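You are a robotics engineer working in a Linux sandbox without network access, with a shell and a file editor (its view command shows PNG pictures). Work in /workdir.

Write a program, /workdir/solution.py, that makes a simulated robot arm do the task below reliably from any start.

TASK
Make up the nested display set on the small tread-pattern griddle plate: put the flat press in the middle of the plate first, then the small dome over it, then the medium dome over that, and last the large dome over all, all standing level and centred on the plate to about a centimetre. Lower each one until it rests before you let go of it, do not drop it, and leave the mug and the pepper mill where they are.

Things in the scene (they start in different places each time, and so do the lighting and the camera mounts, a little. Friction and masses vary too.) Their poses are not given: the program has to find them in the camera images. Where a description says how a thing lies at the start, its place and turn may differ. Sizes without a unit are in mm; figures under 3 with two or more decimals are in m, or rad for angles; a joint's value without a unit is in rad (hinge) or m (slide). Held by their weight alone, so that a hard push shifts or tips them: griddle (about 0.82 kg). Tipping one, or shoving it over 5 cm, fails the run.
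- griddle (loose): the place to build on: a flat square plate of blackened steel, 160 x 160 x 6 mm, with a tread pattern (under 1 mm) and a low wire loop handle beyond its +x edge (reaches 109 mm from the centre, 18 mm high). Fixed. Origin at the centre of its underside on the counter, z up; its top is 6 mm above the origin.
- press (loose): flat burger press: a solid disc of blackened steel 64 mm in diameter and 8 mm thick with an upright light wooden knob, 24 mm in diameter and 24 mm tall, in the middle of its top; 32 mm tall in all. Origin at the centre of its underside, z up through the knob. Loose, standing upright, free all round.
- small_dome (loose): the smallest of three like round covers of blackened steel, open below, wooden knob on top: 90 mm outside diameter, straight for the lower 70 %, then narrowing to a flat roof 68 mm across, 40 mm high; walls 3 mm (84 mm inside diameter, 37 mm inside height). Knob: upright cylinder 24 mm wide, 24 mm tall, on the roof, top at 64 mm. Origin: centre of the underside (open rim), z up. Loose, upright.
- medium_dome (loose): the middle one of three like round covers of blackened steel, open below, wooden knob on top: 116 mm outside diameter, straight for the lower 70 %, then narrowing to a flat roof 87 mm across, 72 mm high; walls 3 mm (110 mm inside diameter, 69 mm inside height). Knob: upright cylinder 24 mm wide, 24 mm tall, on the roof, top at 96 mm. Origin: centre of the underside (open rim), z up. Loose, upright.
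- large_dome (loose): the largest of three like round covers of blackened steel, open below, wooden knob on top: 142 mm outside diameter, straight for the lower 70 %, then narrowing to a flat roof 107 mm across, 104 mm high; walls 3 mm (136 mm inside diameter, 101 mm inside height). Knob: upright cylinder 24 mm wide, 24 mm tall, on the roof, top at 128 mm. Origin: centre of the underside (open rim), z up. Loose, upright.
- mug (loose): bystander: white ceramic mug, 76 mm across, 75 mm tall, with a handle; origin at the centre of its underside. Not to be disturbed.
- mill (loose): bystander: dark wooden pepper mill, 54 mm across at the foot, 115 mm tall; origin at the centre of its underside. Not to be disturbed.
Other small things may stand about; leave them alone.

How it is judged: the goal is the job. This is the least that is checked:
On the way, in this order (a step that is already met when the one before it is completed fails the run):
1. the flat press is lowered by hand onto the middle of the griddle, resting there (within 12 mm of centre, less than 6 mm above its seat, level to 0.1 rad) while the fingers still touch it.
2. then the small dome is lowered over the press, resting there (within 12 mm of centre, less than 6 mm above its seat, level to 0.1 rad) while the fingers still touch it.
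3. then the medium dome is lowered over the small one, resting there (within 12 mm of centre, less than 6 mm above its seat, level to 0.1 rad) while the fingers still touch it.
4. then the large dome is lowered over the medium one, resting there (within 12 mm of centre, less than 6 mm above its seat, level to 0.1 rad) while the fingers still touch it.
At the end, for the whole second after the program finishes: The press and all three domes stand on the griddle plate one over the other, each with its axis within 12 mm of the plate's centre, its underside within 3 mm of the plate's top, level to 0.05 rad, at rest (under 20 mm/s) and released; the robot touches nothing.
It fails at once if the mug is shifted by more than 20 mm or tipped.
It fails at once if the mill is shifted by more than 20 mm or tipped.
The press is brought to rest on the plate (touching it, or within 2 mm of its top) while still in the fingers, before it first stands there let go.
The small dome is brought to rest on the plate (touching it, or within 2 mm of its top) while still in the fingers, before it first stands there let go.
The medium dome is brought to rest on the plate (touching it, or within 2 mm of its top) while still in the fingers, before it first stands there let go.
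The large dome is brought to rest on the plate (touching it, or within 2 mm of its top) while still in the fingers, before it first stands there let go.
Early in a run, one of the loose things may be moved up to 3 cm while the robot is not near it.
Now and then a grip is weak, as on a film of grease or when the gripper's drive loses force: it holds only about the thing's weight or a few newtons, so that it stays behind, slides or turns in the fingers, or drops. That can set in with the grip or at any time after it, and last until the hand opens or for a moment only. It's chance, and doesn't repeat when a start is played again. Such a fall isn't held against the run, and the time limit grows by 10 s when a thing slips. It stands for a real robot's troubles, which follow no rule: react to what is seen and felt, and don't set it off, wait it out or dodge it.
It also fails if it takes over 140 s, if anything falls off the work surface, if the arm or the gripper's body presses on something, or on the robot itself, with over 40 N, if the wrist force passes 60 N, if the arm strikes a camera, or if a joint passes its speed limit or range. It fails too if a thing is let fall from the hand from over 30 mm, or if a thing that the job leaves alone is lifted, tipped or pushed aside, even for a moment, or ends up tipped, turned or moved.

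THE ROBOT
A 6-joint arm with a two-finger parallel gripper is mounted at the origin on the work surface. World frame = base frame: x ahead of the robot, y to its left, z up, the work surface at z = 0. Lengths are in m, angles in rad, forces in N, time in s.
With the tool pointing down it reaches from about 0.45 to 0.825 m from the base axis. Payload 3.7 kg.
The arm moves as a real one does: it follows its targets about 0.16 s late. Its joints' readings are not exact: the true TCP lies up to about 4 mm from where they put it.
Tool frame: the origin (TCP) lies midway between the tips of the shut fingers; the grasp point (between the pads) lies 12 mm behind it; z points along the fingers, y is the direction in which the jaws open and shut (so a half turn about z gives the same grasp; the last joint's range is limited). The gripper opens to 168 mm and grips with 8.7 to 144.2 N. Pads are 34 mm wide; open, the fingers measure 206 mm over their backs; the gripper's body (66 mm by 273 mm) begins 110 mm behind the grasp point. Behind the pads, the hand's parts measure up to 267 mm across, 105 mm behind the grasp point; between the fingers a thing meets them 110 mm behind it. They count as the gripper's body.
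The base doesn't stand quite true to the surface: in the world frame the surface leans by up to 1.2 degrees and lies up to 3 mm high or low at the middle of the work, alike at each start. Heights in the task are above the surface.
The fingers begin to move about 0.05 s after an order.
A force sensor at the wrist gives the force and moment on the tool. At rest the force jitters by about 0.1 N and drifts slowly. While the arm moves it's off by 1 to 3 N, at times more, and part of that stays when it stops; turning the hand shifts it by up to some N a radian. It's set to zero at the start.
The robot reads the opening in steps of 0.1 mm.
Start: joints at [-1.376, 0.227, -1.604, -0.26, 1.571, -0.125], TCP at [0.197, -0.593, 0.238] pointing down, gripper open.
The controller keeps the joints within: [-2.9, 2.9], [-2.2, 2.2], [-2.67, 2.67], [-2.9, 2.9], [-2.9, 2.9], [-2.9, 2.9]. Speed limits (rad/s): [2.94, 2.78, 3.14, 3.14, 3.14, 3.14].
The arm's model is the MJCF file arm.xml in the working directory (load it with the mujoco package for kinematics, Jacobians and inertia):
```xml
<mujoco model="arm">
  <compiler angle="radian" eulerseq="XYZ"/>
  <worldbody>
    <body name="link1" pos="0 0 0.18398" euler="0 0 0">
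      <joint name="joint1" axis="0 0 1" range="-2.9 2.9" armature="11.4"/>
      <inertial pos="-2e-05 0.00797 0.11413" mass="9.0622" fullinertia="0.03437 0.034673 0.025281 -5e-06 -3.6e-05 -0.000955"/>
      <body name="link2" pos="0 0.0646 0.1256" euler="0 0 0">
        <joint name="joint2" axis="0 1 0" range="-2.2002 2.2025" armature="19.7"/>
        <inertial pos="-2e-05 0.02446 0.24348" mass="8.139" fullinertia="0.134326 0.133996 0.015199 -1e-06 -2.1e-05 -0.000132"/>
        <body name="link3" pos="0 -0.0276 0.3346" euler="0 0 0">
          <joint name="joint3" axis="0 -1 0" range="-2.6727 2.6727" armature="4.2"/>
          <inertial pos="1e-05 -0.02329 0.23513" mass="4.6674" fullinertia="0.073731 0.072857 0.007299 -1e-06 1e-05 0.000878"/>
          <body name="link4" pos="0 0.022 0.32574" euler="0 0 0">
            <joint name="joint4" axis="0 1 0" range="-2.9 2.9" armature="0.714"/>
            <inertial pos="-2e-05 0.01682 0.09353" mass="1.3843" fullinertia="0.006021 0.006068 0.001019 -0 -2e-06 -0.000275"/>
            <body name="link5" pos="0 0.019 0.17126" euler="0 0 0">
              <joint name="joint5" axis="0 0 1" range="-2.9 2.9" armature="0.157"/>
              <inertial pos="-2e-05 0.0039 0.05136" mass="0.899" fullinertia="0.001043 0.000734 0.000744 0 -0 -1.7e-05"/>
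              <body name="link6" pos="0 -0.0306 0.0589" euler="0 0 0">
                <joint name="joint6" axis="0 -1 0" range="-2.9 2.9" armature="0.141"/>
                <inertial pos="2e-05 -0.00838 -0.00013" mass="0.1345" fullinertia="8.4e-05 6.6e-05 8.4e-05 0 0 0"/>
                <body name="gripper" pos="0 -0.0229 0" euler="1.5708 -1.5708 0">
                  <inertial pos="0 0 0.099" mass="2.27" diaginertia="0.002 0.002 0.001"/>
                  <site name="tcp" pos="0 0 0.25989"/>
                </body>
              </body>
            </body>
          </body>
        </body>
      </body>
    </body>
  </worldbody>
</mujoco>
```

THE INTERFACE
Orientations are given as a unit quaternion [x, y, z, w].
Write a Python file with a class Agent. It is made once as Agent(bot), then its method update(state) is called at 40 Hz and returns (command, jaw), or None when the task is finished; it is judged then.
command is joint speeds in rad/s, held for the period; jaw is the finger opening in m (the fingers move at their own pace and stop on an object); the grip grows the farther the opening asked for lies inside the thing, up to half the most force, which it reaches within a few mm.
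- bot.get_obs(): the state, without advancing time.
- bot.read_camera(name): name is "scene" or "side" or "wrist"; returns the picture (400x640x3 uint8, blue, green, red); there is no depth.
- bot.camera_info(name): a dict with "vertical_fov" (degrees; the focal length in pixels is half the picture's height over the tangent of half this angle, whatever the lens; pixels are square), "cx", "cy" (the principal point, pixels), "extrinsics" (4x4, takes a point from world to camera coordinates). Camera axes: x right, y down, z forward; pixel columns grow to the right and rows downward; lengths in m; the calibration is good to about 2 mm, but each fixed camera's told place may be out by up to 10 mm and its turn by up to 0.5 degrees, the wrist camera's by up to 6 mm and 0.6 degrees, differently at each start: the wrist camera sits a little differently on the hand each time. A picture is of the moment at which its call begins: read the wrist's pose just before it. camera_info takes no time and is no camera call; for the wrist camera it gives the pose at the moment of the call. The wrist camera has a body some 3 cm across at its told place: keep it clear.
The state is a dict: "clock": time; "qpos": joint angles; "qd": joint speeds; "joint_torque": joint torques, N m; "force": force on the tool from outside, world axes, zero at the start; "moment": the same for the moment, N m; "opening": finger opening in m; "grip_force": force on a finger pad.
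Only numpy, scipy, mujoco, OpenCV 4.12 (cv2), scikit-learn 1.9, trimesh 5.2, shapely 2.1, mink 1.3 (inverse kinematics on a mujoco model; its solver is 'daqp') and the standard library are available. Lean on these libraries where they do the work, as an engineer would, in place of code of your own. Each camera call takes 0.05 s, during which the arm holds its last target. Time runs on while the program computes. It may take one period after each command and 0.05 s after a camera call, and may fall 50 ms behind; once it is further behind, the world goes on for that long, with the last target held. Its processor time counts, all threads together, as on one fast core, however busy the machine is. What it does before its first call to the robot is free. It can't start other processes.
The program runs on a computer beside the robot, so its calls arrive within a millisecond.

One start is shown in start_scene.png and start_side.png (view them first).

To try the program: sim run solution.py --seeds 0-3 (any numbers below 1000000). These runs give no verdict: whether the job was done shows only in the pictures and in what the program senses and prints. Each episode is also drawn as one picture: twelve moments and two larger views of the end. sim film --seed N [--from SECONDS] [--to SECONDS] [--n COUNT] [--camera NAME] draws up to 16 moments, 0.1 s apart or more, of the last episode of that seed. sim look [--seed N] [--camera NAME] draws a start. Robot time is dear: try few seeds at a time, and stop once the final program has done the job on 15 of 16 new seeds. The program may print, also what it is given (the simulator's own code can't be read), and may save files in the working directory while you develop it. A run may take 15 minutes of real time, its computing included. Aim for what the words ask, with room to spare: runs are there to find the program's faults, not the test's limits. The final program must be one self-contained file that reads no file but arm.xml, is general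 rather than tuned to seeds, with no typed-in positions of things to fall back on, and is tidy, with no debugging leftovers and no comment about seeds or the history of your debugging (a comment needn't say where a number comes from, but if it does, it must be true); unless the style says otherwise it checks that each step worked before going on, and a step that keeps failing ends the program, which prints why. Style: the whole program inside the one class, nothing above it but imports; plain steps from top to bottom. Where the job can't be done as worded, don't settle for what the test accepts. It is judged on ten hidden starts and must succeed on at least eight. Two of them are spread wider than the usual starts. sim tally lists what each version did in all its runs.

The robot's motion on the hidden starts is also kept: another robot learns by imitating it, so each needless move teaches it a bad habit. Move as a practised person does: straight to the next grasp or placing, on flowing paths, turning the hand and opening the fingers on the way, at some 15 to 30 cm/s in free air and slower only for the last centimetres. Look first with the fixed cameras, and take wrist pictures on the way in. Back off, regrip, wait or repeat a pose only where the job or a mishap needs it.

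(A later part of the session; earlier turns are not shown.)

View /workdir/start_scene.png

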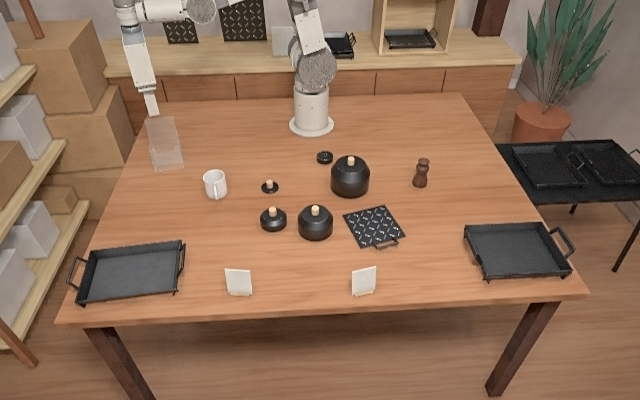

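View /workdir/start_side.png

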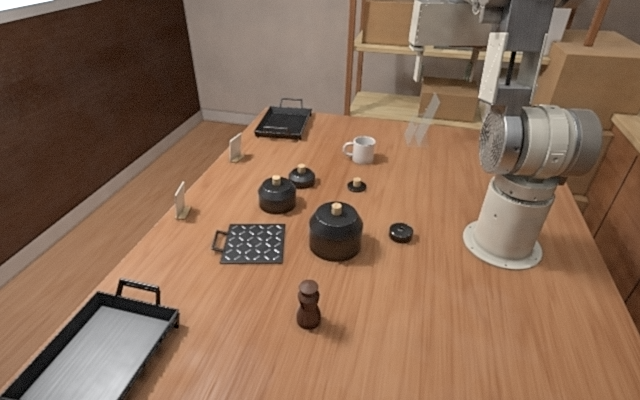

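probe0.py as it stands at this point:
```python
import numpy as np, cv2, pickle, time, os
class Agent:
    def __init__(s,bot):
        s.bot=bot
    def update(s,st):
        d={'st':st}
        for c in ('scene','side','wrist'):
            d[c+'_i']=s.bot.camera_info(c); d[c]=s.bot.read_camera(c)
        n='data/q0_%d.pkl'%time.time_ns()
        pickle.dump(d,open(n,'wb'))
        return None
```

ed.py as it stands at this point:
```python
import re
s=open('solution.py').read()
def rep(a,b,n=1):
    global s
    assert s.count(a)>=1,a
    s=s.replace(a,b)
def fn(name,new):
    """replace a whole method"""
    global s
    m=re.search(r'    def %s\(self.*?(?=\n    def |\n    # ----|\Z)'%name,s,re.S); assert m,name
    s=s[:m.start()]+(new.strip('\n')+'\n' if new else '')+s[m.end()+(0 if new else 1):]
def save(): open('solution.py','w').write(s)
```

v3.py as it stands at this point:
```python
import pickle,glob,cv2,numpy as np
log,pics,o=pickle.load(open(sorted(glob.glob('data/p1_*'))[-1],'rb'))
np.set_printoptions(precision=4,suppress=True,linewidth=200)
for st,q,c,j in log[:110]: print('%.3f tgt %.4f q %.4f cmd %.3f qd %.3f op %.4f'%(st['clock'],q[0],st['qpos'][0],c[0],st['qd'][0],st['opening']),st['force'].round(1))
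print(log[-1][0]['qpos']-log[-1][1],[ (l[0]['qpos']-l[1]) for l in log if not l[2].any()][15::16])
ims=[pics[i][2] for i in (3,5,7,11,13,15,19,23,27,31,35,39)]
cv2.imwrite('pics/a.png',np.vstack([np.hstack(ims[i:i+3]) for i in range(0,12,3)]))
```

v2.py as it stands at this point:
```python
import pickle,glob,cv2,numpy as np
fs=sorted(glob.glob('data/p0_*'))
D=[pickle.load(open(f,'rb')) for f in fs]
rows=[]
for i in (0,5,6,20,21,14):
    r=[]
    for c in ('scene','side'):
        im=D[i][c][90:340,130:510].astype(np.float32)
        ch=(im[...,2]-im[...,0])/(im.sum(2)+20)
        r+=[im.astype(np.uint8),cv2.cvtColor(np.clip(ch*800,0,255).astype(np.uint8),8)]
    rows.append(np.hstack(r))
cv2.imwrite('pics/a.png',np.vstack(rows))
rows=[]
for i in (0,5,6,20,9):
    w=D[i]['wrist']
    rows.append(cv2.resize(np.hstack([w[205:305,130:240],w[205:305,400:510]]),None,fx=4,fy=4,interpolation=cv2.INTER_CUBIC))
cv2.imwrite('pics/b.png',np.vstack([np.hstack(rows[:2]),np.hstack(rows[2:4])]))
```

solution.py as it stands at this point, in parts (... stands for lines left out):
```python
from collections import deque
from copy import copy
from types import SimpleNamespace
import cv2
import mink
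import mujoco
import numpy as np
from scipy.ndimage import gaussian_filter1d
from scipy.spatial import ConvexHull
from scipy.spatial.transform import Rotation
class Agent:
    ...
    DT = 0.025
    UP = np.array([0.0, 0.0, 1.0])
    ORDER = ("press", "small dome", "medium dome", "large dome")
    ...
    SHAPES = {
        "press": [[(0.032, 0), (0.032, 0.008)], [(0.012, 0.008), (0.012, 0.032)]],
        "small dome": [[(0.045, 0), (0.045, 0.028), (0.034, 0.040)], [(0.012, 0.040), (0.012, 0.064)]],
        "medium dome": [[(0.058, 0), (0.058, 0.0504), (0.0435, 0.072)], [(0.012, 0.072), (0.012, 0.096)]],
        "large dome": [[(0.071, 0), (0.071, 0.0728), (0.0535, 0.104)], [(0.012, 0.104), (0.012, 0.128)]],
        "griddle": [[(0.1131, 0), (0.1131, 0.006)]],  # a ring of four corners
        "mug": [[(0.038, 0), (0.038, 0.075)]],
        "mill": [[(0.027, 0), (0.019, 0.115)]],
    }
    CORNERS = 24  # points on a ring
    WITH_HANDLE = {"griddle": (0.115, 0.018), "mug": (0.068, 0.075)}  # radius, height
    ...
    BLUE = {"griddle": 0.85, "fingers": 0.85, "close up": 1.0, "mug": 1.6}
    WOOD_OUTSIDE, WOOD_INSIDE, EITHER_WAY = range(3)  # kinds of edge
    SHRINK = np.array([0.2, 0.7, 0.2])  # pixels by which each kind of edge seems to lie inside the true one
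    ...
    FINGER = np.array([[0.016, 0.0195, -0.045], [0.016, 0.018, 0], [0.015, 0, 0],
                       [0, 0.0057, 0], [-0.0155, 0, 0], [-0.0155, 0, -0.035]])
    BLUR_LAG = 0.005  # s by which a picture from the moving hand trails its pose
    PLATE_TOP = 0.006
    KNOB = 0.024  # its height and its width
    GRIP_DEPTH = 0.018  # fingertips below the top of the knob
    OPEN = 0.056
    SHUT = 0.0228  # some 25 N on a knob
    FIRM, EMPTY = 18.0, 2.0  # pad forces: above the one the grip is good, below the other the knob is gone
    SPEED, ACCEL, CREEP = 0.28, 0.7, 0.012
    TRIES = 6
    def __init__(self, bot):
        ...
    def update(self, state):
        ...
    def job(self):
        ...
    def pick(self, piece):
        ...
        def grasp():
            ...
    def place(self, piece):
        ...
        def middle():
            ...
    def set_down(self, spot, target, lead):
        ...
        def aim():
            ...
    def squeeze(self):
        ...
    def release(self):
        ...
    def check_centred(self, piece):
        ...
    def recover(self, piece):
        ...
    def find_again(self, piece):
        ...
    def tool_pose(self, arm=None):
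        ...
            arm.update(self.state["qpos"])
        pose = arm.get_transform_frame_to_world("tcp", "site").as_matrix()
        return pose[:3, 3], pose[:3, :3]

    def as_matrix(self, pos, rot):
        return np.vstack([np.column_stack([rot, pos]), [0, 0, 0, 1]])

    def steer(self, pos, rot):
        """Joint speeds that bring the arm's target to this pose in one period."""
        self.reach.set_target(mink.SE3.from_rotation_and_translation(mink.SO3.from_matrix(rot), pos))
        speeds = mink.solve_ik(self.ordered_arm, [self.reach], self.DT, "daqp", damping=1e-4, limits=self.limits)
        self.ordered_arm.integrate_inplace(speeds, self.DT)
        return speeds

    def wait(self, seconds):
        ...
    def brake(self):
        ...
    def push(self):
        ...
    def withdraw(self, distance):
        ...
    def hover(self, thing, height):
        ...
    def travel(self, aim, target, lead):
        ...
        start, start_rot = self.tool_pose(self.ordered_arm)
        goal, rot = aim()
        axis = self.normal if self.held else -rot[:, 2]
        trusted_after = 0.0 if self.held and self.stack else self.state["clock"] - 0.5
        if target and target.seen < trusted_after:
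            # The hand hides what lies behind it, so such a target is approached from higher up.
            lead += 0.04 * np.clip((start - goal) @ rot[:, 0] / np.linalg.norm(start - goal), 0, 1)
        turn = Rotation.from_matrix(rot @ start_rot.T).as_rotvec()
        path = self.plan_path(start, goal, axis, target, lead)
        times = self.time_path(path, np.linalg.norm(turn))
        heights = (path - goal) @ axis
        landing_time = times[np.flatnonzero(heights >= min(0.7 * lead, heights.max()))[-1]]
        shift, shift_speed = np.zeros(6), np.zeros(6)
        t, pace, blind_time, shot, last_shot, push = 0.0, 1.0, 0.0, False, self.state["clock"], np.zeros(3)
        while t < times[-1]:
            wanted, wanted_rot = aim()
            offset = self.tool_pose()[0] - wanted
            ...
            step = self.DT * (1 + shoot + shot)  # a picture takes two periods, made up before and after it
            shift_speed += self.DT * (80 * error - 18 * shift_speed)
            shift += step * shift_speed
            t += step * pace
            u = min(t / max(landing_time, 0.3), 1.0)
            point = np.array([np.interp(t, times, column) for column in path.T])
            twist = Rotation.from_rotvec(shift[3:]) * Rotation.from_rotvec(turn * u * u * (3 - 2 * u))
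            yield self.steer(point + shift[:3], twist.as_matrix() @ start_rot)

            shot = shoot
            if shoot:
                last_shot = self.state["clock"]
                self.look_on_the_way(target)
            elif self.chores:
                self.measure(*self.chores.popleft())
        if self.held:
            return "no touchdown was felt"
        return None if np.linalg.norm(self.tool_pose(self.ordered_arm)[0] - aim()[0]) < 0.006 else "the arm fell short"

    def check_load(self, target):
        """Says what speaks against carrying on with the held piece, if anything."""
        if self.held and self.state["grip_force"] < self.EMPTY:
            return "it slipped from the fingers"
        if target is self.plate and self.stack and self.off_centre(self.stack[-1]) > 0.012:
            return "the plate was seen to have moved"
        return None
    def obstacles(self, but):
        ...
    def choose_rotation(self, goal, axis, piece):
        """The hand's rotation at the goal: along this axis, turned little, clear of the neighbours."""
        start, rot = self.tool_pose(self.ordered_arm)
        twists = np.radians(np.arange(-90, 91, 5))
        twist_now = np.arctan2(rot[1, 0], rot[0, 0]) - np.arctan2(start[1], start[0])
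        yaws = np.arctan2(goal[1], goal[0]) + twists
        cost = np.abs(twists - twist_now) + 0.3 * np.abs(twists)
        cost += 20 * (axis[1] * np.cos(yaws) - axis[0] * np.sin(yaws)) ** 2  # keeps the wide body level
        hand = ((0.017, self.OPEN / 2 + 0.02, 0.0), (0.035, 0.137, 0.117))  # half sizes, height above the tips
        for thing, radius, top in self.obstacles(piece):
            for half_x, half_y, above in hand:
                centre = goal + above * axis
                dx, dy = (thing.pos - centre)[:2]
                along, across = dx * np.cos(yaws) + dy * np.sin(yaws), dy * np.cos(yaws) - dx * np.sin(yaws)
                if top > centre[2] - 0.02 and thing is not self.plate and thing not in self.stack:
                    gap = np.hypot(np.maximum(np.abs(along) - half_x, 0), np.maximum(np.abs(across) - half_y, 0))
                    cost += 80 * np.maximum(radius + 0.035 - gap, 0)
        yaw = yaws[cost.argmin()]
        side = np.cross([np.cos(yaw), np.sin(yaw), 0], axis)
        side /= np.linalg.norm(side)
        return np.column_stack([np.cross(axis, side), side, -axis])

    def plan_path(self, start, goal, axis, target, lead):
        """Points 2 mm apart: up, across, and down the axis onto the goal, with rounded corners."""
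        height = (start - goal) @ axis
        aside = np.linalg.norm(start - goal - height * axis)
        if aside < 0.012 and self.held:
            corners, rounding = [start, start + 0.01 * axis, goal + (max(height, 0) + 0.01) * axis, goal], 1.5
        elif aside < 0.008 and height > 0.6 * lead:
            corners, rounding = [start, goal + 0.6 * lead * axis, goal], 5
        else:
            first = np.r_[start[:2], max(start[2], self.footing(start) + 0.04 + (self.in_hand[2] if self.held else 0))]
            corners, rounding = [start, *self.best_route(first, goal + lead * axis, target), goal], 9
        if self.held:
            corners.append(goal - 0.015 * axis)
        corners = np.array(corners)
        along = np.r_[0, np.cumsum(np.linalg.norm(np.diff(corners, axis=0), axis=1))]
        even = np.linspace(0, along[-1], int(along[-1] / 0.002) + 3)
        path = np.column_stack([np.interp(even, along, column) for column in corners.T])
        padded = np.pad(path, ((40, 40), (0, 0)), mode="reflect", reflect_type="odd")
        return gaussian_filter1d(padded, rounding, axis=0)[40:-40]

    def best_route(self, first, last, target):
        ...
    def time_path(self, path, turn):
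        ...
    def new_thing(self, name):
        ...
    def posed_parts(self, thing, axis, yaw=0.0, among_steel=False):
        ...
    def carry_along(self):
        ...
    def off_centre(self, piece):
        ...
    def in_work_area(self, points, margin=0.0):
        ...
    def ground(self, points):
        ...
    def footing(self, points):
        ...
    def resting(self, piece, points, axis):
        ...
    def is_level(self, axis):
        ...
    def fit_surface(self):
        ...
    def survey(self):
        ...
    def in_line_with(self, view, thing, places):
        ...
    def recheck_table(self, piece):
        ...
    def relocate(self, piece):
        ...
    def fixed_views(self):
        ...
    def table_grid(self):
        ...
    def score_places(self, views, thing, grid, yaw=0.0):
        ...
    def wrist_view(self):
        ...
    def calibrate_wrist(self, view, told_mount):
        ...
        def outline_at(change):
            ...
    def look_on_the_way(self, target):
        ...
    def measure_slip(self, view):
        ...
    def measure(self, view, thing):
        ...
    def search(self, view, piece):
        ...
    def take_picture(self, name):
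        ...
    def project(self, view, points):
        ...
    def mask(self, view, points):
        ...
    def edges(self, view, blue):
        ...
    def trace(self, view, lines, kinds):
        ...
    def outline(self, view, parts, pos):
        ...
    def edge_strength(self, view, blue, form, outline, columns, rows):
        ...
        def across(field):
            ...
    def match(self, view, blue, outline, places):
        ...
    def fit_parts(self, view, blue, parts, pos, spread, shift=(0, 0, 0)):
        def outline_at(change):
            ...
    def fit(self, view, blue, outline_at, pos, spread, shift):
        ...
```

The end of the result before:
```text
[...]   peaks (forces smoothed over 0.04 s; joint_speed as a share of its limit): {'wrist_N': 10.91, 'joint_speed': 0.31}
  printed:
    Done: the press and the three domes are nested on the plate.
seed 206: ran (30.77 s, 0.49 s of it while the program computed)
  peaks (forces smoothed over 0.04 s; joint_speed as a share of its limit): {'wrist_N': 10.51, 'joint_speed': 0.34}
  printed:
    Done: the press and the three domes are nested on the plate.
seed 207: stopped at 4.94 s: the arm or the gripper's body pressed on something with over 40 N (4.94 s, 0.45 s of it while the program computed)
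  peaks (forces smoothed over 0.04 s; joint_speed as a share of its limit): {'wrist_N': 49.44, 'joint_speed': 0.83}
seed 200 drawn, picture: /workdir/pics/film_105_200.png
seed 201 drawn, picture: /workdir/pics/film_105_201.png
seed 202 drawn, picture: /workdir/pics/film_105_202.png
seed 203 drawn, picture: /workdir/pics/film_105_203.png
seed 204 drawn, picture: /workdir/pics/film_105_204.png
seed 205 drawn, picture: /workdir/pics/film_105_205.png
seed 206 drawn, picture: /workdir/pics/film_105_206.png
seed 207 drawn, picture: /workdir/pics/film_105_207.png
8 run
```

```bash
cd /workdir; sim film --seed 207 --from 3.4 --to 4.94 --n 12 --camera side
```

View /workdir/pics/film_105_207.png

```text
picture: /workdir/pics/part_0_207.png
```

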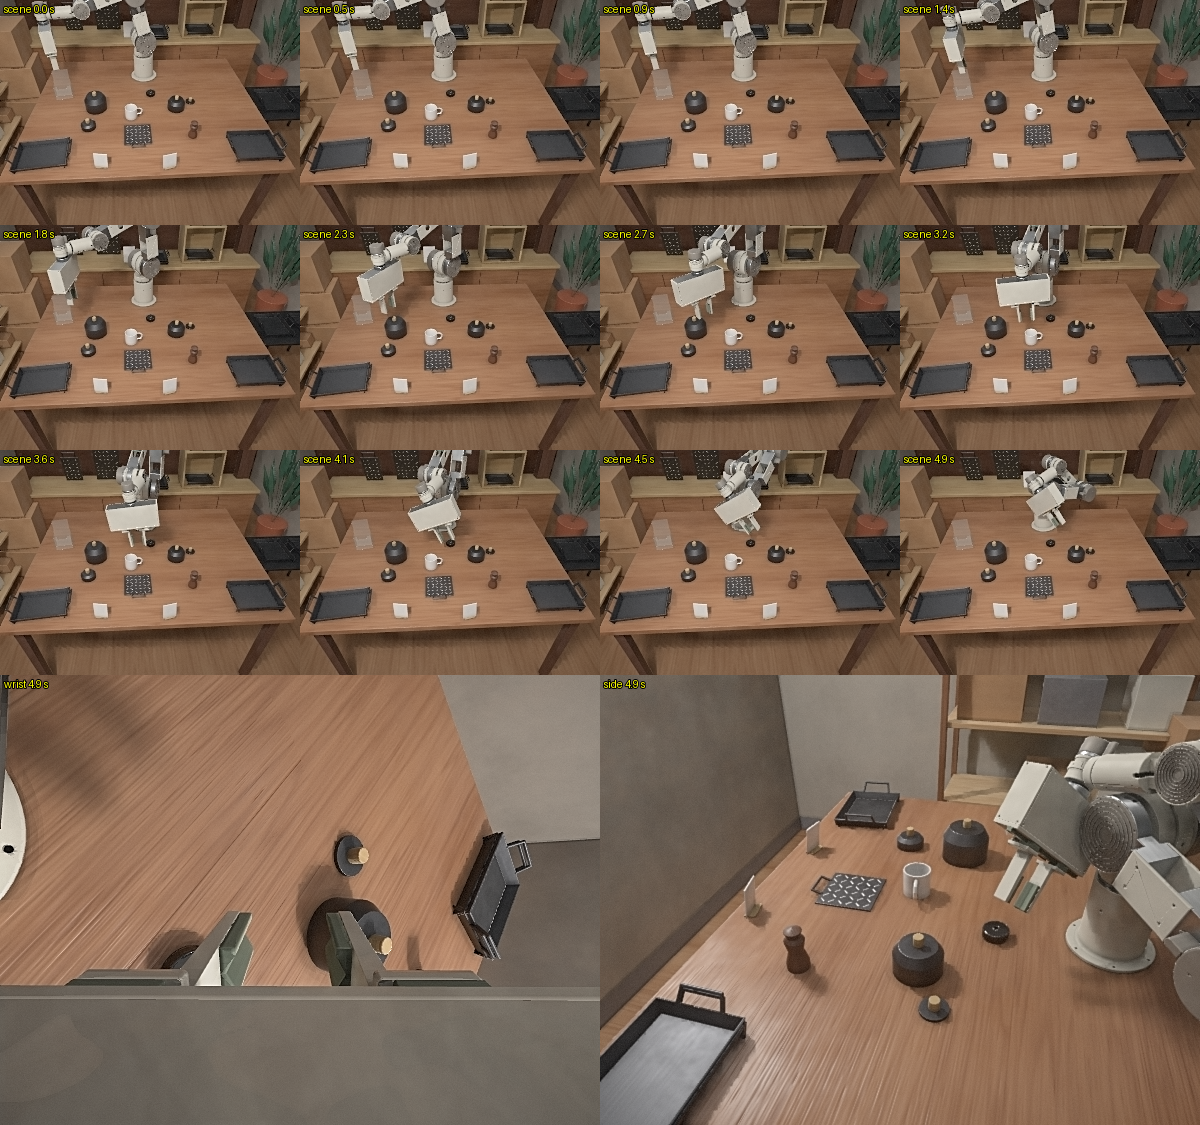

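```bash
cd /workdir; sed -i "s#data/q0_#data/s0_#" probe0.py; sim run probe0.py --seeds 207-207 >/dev/null; cat > kin.py <<'E'
exec(open('fin2.py').read().split('C=[]')[0].replace('p0_*','s0_*'))
d=D[0];a=Agent(B(d));a.state=d['st'];a.survey();a.ordered_arm.update(a.state['qpos']);p=a.things['press'];print(p.pos,np.hypot(*p.pos[:2]))
a.look_on_the_way=lambda t:None;a.forces.append(np.zeros(3));p.seen=99
g=p.pos+[0,0,.014];rot=a.choose_rotation(g,a.UP,p);print(np.degrees(np.arctan2(rot[1,0],rot[0,0])))
for i,v in enumerate(a.travel(lambda:(g,rot),p,.048)):
    a.state=dict(a.state,qpos=a.ordered_arm.q,clock=i*.025)
    if i%8==0: x=a.tool_pose()[0];print(a.ordered_arm.q,x,np.hypot(*x[:2]).round(3))
E
python kin.py
```

```text
[0.36 0.31 0.  ] 0.4821306876771069
110.79464299829141
[-1.38  0.23 -1.61 -0.26  1.57 -0.12] [ 0.2  -0.59  0.24] 0.624
[-1.35  0.21 -1.62 -0.26  1.57 -0.08] [ 0.21 -0.58  0.24] 0.62
[-1.28  0.18 -1.66 -0.27  1.57  0.05] [ 0.25 -0.56  0.24] 0.608
[-1.2   0.15 -1.7  -0.28  1.57  0.21] [ 0.29 -0.52  0.24] 0.597
[-1.11  0.12 -1.73 -0.28  1.57  0.4 ] [ 0.33 -0.49  0.24] 0.587
[-1.03  0.1  -1.77 -0.29  1.57  0.62] [ 0.36 -0.45  0.23] 0.579
[-0.94  0.08 -1.8  -0.31  1.57  0.86] [ 0.4  -0.41  0.23] 0.572
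[-0.85  0.07 -1.84 -0.33  1.57  1.12] [ 0.43 -0.37  0.22] 0.566
[-0.76  0.05 -1.87 -0.35  1.57  1.39] [ 0.46 -0.33  0.22] 0.559
[-0.67  0.04 -1.9  -0.37  1.57  1.68] [ 0.48 -0.28  0.21] 0.553
[-0.58  0.03 -1.94 -0.4   1.57  1.97] [ 0.5  -0.23  0.2 ] 0.546
[-0.49  0.02 -1.98 -0.43  1.57  2.26] [ 0.51 -0.18  0.2 ] 0.538
[-0.39  0.   -2.02 -0.46  1.57  2.56] [ 0.51 -0.13  0.19] 0.53
[-0.3  -0.01 -2.07 -0.48  1.57  2.86] [ 0.51 -0.08  0.18] 0.52
[-0.32 -0.06 -2.14 -0.5   1.67  2.87] [ 0.5  -0.05  0.17] 0.504
[-0.36 -0.13 -2.23 -0.5   1.78  2.87] [ 0.48 -0.03  0.16] 0.481
[-0.41 -0.22 -2.33 -0.47  1.89  2.87] [ 0.45 -0.01  0.16] 0.452
[-0.48 -0.36 -2.46 -0.41  2.    2.87] [0.41 0.02 0.15] 0.415
[-0.58 -0.65 -2.64 -0.26  2.1   2.87] [0.36 0.04 0.14] 0.367
[-0.7  -1.01 -2.64  0.19  2.16  2.87] [0.31 0.07 0.16] 0.322
[-0.83 -1.45 -2.64  0.67  2.19  2.87] [0.27 0.09 0.16] 0.286
[-0.98 -1.87 -2.6   1.15  2.19  2.87] [0.24 0.11 0.14] 0.262
[-1.25 -2.11 -2.28  1.63  2.09  2.87] [0.2  0.14 0.14] 0.243
[-1.67 -2.17 -1.8   2.11  1.94  2.65] [0.21 0.2  0.1 ] 0.29
[-2.15 -2.08 -1.32  2.59  1.67  2.19] [0.29 0.26 0.02] 0.391
```

```bash
cd /workdir; cat > e10.py <<'E'
from ed import *
rep('''        turn = Rotation.from_matrix(rot @ start_rot.T).as_rotvec()
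''','''        turn = Rotation.from_matrix(rot @ start_rot.T).as_rotvec()
        if abs(turn[2] - (self.heading(rot) - self.heading(start_rot))) > np.pi:
            turn *= 1 - 2 * np.pi / np.linalg.norm(turn)  # the short way round would pass the last joint's limit
''')
rep('''    def steer(self''','''    def heading(self, rot):
        return np.arctan2(rot[1, 0], rot[0, 0])

    def steer(self''')
rep('twist_now = np.arctan2(rot[1, 0], rot[0, 0]) -','twist_now = self.heading(rot) -')
rep('radius + 0.035 - gap','radius + 0.025 - gap')
rep('''twist.as_matrix() @ start_rot)
''','''twist.as_matrix() @ start_rot)
            if np.linalg.norm(self.reach.compute_error(self.ordered_arm) * np.repeat([1, 0.2], 3)) > 0.015:
                yield from self.brake()
                return "the arm could not follow"
''')
rep('''        if self.held:
            return "no touchdown was felt"
        return None if np.linalg.norm(self.tool_pose(self.ordered_arm)[0] - aim()[0]) < 0.006 else "the arm fell short"
''','''        if self.held:
            return "no touchdown was felt"
        missed = np.linalg.norm(self.tool_pose(self.ordered_arm)[0] - aim()[0])
        return "the hand did not get there" if missed > 0.006 else None
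''')
save()
E
python e10.py; cat > mc.py <<'E'
import numpy as np,sys
from solution import Agent
from multiprocessing import Pool
def run(seed):
    r=np.random.default_rng(seed);a=Agent(None);wide=seed%2;pl=[]
    for t in sorted(a.things.values(),key=lambda t:-t.radius):
        while 1:
            R=r.uniform(.41,.82 if wide else .73);an=np.radians(r.uniform(-1,1)*(58 if wide else 50));p=np.array([R*np.cos(an),R*np.sin(an),0])
            if all(np.linalg.norm(p-u.pos)>u.bounds[0][0]+t.bounds[0][0]+.025 for u in pl): break
        t.pos=t.home=p;t.seen=1e9;pl.append(t)
    q=np.array([-1.376,.227,-1.604,-.26,1.571,-.125]);a.ordered_arm.update(q);a.state=dict(qpos=q,clock=0,grip_force=25);a.forces.append(np.zeros(3));a.jaw=0;a.look_on_the_way=lambda t:None
    o=dict(seed=seed,err=0,v=0,q3=0,q6=0,clear=1,body=1,T=0,tr=[])
    def go(g,target):
        try:
            while 1:
                v=next(g);q=a.ordered_arm.q;a.state=dict(a.state,qpos=q,clock=a.state['clock']+.025);x,R=a.tool_pose()
                o['err']=max(o['err'],np.linalg.norm(a.reach.compute_error(a.ordered_arm)[:3]));o['v']=max(o['v'],abs(v).max());o['q3']=max(o['q3'],abs(q[2]));o['q6']=max(o['q6'],abs(q[5]))
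                for t in a.things.values():
                    if t is a.held or t is target: continue
                    d=np.linalg.norm((x-t.pos)[:2]);l=(t.pos-x)@R
                    for rad,top in t.bounds:
                        if a.held and t not in a.stack and t is not a.plate: o['clear']=min(o['clear'],max(d-rad-a.held.radius,x[2]-a.in_hand[2]-top))
                        for k,(hx,hy,up) in(('clear',(.017,.047,0)),('body',(.033,.137,.117))):
                            if t is not a.plate and t not in a.stack: o[k]=min(o[k],max(np.hypot(max(abs(l[0])-hx,0),max(abs(l[1])-hy,0))-rad,x[2]+up-top))
        except StopIteration as e:
            if e.value not in(None,'no touchdown was felt'): o['tr'].append(e.value)
    for n in a.ORDER:
        p=a.things[n];g=p.pos+[0,0,p.height-.018];rot=a.choose_rotation(g,a.UP,p);go(a.travel(lambda:(g,rot),p,.048+.03*r.integers(2)),p)
        a.held=p;a.in_hand=np.array([0,0,p.height-.018]);g=a.plate.pos+[0,0,.006+.015+a.in_hand[2]];rot=a.choose_rotation(g,a.UP,None)
        go(a.travel(lambda:(g,rot),a.plate,(a.stack[-1].height if a.stack else .015)+.015+.03*r.integers(2)),a.plate);a.held=None;p.pos=a.plate.pos+[0,0,.006];a.stack.append(p)
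    o['T']=a.state['clock'];return o
O=Pool(4).map(run,range(600))
for k,s in(('err',-1),('v',-1),('q3',-1),('q6',-1),('clear',1),('body',1),('T',-1)): print(k,[(round(float(o[k]),4),o['seed']) for o in sorted(O,key=lambda o:s*o[k])[:6]])
print([(o['seed'],o['tr']) for o in O if o['tr']])
E
time OMP_NUM_THREADS=1 python mc.py
```

```text
err [(0.0028, 133), (0.0023, 93), (0.0018, 501), (0.0017, 119), (0.0016, 147), (0.0016, 599)]
v [(2.4, 41), (2.4, 129), (2.4, 191), (2.4, 338), (2.4, 24), (2.4, 49)]
q3 [(2.6067, 416), (2.6064, 472), (2.6052, 147), (2.6049, 34), (2.6041, 150), (2.6039, 9)]
q6 [(1.6622, 363), (1.5679, 346), (1.5623, 276), (1.5602, 446), (1.5428, 554), (1.5408, 205)]
clear [(0.0146, 278), (0.0151, 182), (0.0158, 86), (0.0201, 354), (0.0208, 120), (0.0213, 508)]
body [(0.022, 499), (0.022, 274), (0.022, 237), (0.022, 548), (0.022, 497), (0.022, 592)]
T [(38.025, 363), (37.65, 316), (36.375, 555), (36.3, 60), (35.975, 179), (35.9, 215)]
[]

real	1m14.396s
user	4m50.086s
sys	0m0.720s
```

```bash
cd /workdir; sim run solution.py --seeds 207-207; sim run solution.py --seeds 300-307 | grep -v drawn
```

```text
seed 207: ran (30.34 s, 0.49 s of it while the program computed)
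  peaks (forces smoothed over 0.04 s; joint_speed as a share of its limit): {'wrist_N': 12.15, 'joint_speed': 0.35}
  printed:
    Done: the press and the three domes are nested on the plate.
seed 207 drawn, picture: /workdir/pics/film_107_207.png
1 run
seed 300: ran (27.12 s, 0.55 s of it while the program computed)
  peaks (forces smoothed over 0.04 s; joint_speed as a share of its limit): {'wrist_N': 17.41, 'joint_speed': 0.39}
  printed:
    Done: the press and the three domes are nested on the plate.
seed 301: ran (33.29 s, 0.54 s of it while the program computed)
  peaks (forces smoothed over 0.04 s; joint_speed as a share of its limit): {'wrist_N': 15.01, 'joint_speed': 0.31}
  printed:
    Done: the press and the three domes are nested on the plate.
seed 302: ran (27.28 s, 0.56 s of it while the program computed)
  peaks (forces smoothed over 0.04 s; joint_speed as a share of its limit): {'wrist_N': 14.35, 'joint_speed': 0.29}
  printed:
    Done: the press and the three domes are nested on the plate.
seed 303: ran (26.37 s, 0.52 s of it while the program computed)
  peaks (forces smoothed over 0.04 s; joint_speed as a share of its limit): {'wrist_N': 12.19, 'joint_speed': 0.32}
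  printed:
    Done: the press and the three domes are nested on the plate.
seed 304: ran (33.84 s, 0.97 s of it while the program computed)
  peaks (forces smoothed over 0.04 s; joint_speed as a share of its limit): {'wrist_N': 15.55, 'joint_speed': 0.27}
  printed:
    large dome: it slipped from the fingers while it was carried
    Done: the press and the three domes are nested on the plate.
seed 305: ran (27.13 s, 0.46 s of it while the program computed)
  peaks (forces smoothed over 0.04 s; joint_speed as a share of its limit): {'wrist_N': 13.04, 'joint_speed': 0.31}
  printed:
    Done: the press and the three domes are nested on the plate.
seed 306: ran (31.94 s, 0.54 s of it while the program computed)
  peaks (forces smoothed over 0.04 s; joint_speed as a share of its limit): {'wrist_N': 14.56, 'joint_speed': 0.27}
  printed:
    Done: the press and the three domes are nested on the plate.
seed 307: ran (37.19 s, 1.52 s of it while the program computed)
  peaks (forces smoothed over 0.04 s; joint_speed as a share of its limit): {'wrist_N': 12.52, 'joint_speed': 0.26}
  printed:
    small dome: it slipped from the fingers while it was carried
    medium dome: it slipped from the fingers while it was carried
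    Done: the press and the three domes are nested on the plate.
8 run
```

```bash
cd /workdir; sim run solution.py --seeds 308-315 | grep -v drawn; python - <<'E'
import cv2,glob,numpy as np
E=[];S=[]
for s in range(300,316):
    im=cv2.imread(sorted(glob.glob(f'pics/film_*_{s}.png'))[-1])
    E.append(cv2.putText(im[740:1020,140:460].copy(),str(s),(5,25),0,.8,(255,255,255),2))
    S.append(cv2.resize(np.hstack([im[70:170,50:250],im[520:620,950:1150]]),None,fx=1.6,fy=1.6))
cv2.imwrite('pics/a.png',np.vstack([np.hstack(E[i:i+4]) for i in range(0,16,4)]))
S+= [S[0]*0]*2
cv2.imwrite('pics/b.png',np.vstack([np.hstack(S[i:i+3]) for i in range(0,18,3)]))
E
```

View /workdir/pics/a.png

View /workdir/pics/b.png

```text
seed 308: ran (31.6 s, 1.02 s of it while the program computed)
  peaks (forces smoothed over 0.04 s; joint_speed as a share of its limit): {'wrist_N': 11.4, 'joint_speed': 0.39}
  printed:
    large dome: it slipped from the fingers while it was carried
    Done: the press and the three domes are nested on the plate.
seed 309: ran (28.56 s, 0.53 s of it while the program computed)
  peaks (forces smoothed over 0.04 s; joint_speed as a share of its limit): {'wrist_N': 20.27, 'joint_speed': 0.29}
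  printed:
    Done: the press and the three domes are nested on the plate.
seed 310: ran (29.85 s, 0.5 s of it while the program computed)
  peaks (forces smoothed over 0.04 s; joint_speed as a share of its limit): {'wrist_N': 11.87, 'joint_speed': 0.39}
  printed:
    Done: the press and the three domes are nested on the plate.
seed 311: ran (29.95 s, 0.55 s of it while the program computed)
  peaks (forces smoothed over 0.04 s; joint_speed as a share of its limit): {'wrist_N': 12.07, 'joint_speed': 0.31}
  printed:
    Done: the press and the three domes are nested on the plate.
seed 312: ran (28.97 s, 0.54 s of it while the program computed)
  peaks (forces smoothed over 0.04 s; joint_speed as a share of its limit): {'wrist_N': 19.88, 'joint_speed': 0.28}
  printed:
    Done: the press and the three domes are nested on the plate.
seed 313: ran (26.08 s, 0.58 s of it while the program computed)
  peaks (forces smoothed over 0.04 s; joint_speed as a share of its limit): {'wrist_N': 17.79, 'joint_speed': 0.35}
  printed:
    Done: the press and the three domes are nested on the plate.
seed 314: ran (27.62 s, 0.53 s of it while the program computed)
  peaks (forces smoothed over 0.04 s; joint_speed as a share of its limit): {'wrist_N': 11.18, 'joint_speed': 0.33}
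  printed:
    Done: the press and the three domes are nested on the plate.
seed 315: ran (35.62 s, 0.92 s of it while the program computed)
  peaks (forces smoothed over 0.04 s; joint_speed as a share of its limit): {'wrist_N': 14.31, 'joint_speed': 0.31}
  printed:
    medium dome: it slipped from the fingers while it was carried
    Done: the press and the three domes are nested on the plate.
8 run
```

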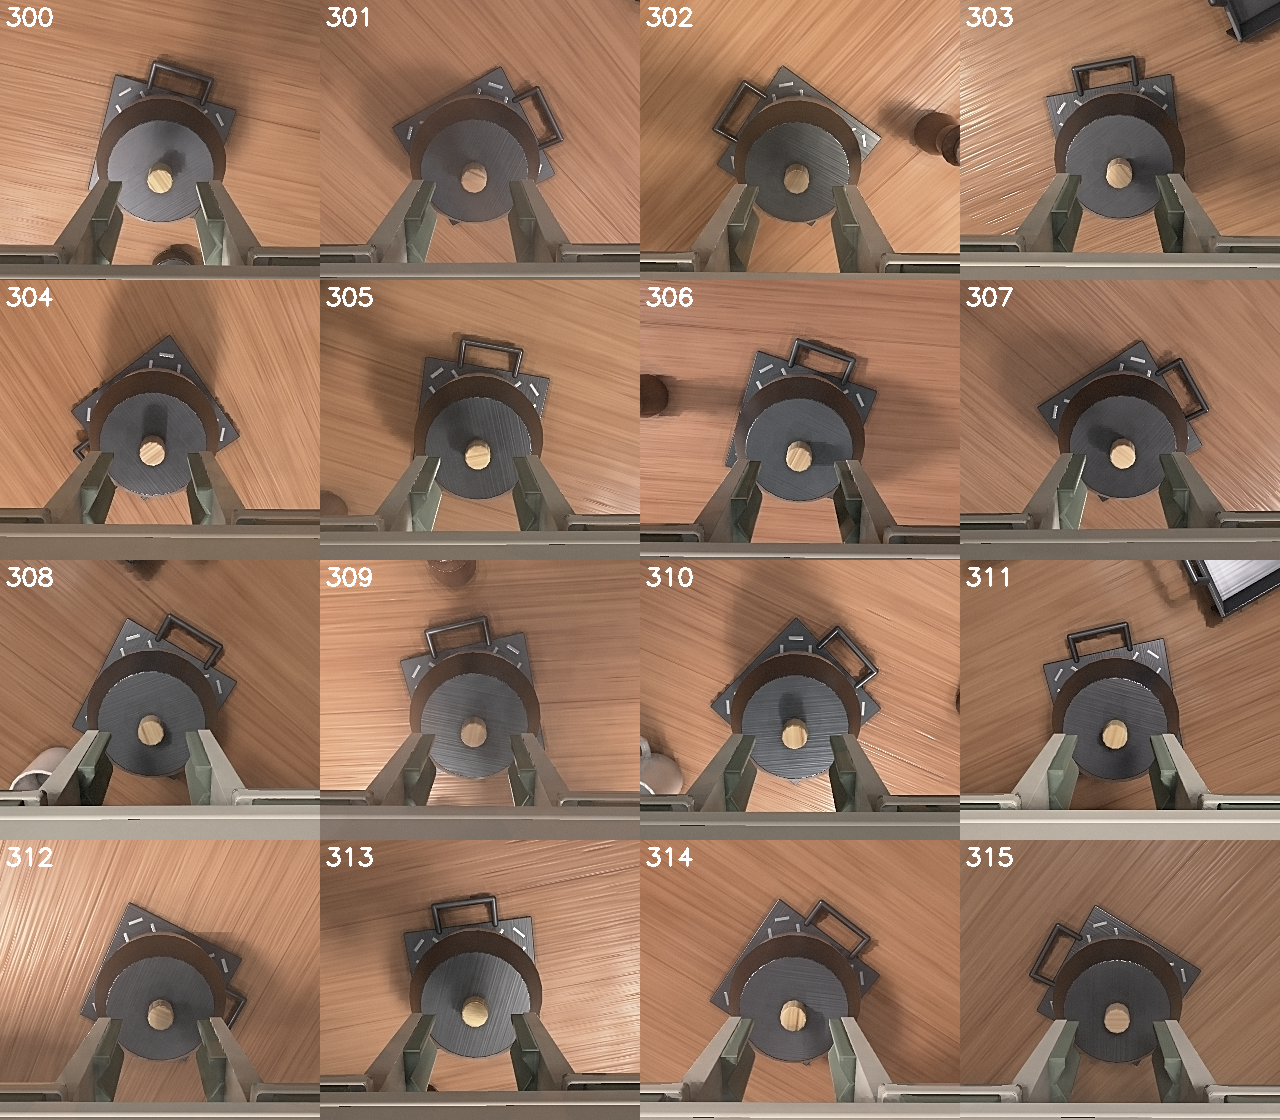

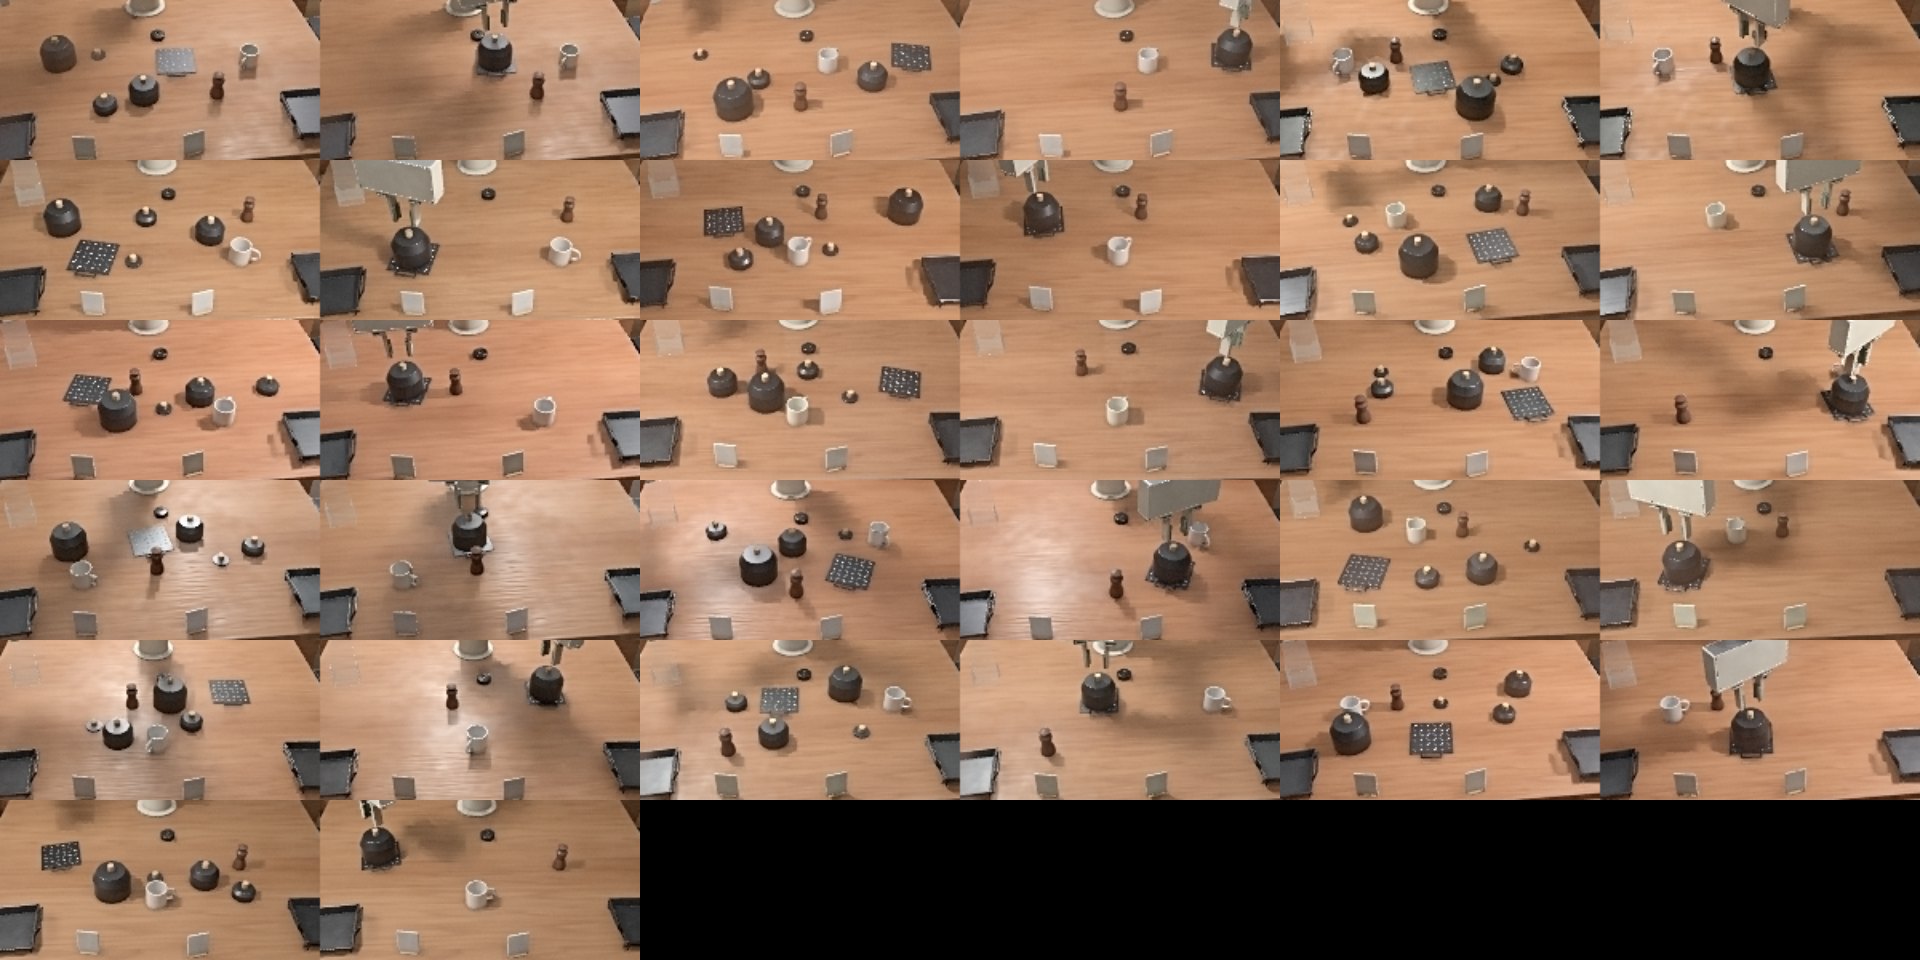

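```bash
cd /workdir && sim tally 2>&1 | tail -60; wc -l solution.py; head -30 solution.py
```

```text
versions 1-3: 26 runs
version 4, dev.py: 1 runs, on seeds 1; peak wrist force 20 N, highest fall 0 mm, largest shift of a thing to be left alone 0 mm
version 5, dev.py: 4 runs, on seeds 2-5; peak wrist force 27 N, highest fall 0 mm, largest shift of a thing to be left alone 0 mm
version 6, dev.py: 4 runs, on seeds 2-5; peak wrist force 21 N, highest fall 0 mm, largest shift of a thing to be left alone 0 mm
version 7, dev.py: 6 runs, on seeds 4-9; peak wrist force 18 N, highest fall 1 mm, largest shift of a thing to be left alone 0 mm
version 8, dev.py: 4 runs, on seeds 10-13; peak wrist force 15 N, highest fall 100 mm, largest shift of a thing to be left alone 0 mm
version 9, dev.py: 4 runs, on seeds 11-14; peak wrist force 15 N, highest fall 60 mm, largest shift of a thing to be left alone 0 mm
version 10, dev.py: 6 runs, on seeds 15-20; peak wrist force 20 N, highest fall 0 mm, largest shift of a thing to be left alone 0 mm
version 11, dev.py: 2 runs, on seeds 21-22; peak wrist force 54 N, highest fall 0 mm, largest shift of a thing to be left alone 0 mm
version 12, probe0.py: 40 runs, on seeds 100-139; peak wrist force 0 N, highest fall 0 mm, largest shift of a thing to be left alone 0 mm
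version 13, solution.py: 8 runs, on seeds 200-207; peak wrist force 49 N, highest fall 0 mm, largest shift of a thing to be left alone 0 mm
version 14, probe0.py: 1 runs, on seeds 207; peak wrist force 0 N, highest fall 0 mm, largest shift of a thing to be left alone 0 mm
version 15, solution.py as it stands: 17 runs, on seeds 207,300-315; peak wrist force 20 N, highest fall 1 mm, largest shift of a thing to be left alone 0 mm
867 solution.py
from collections import deque
from copy import copy
from types import SimpleNamespace

import cv2
import mink
import mujoco
import numpy as np
from scipy.ndimage import gaussian_filter1d
from scipy.spatial import ConvexHull
from scipy.spatial.transform import Rotation


class Agent:
    """Nests the press and the three domes on the griddle plate.

    The fixed cameras find every thing by its outline. The wrist camera, calibrated on the
    fingertips, refines each goal on the way in and watches the piece in the hand. Each piece
    is held by its knob and lowered until the force sensor feels the plate.

    The steps are generators that yield one command of joint speeds per period. A step that
    can fail returns None when it worked, and otherwise says what went wrong.
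    """

    DT = 0.025
    UP = np.array([0.0, 0.0, 1.0])
    ORDER = ("press", "small dome", "medium dome", "large dome")
    # Convex parts of each thing as (radius, height) rings; a piece's second part is its knob.
    SHAPES = {
        "press": [[(0.032, 0), (0.032, 0.008)], [(0.012, 0.008), (0.012, 0.032)]],
```

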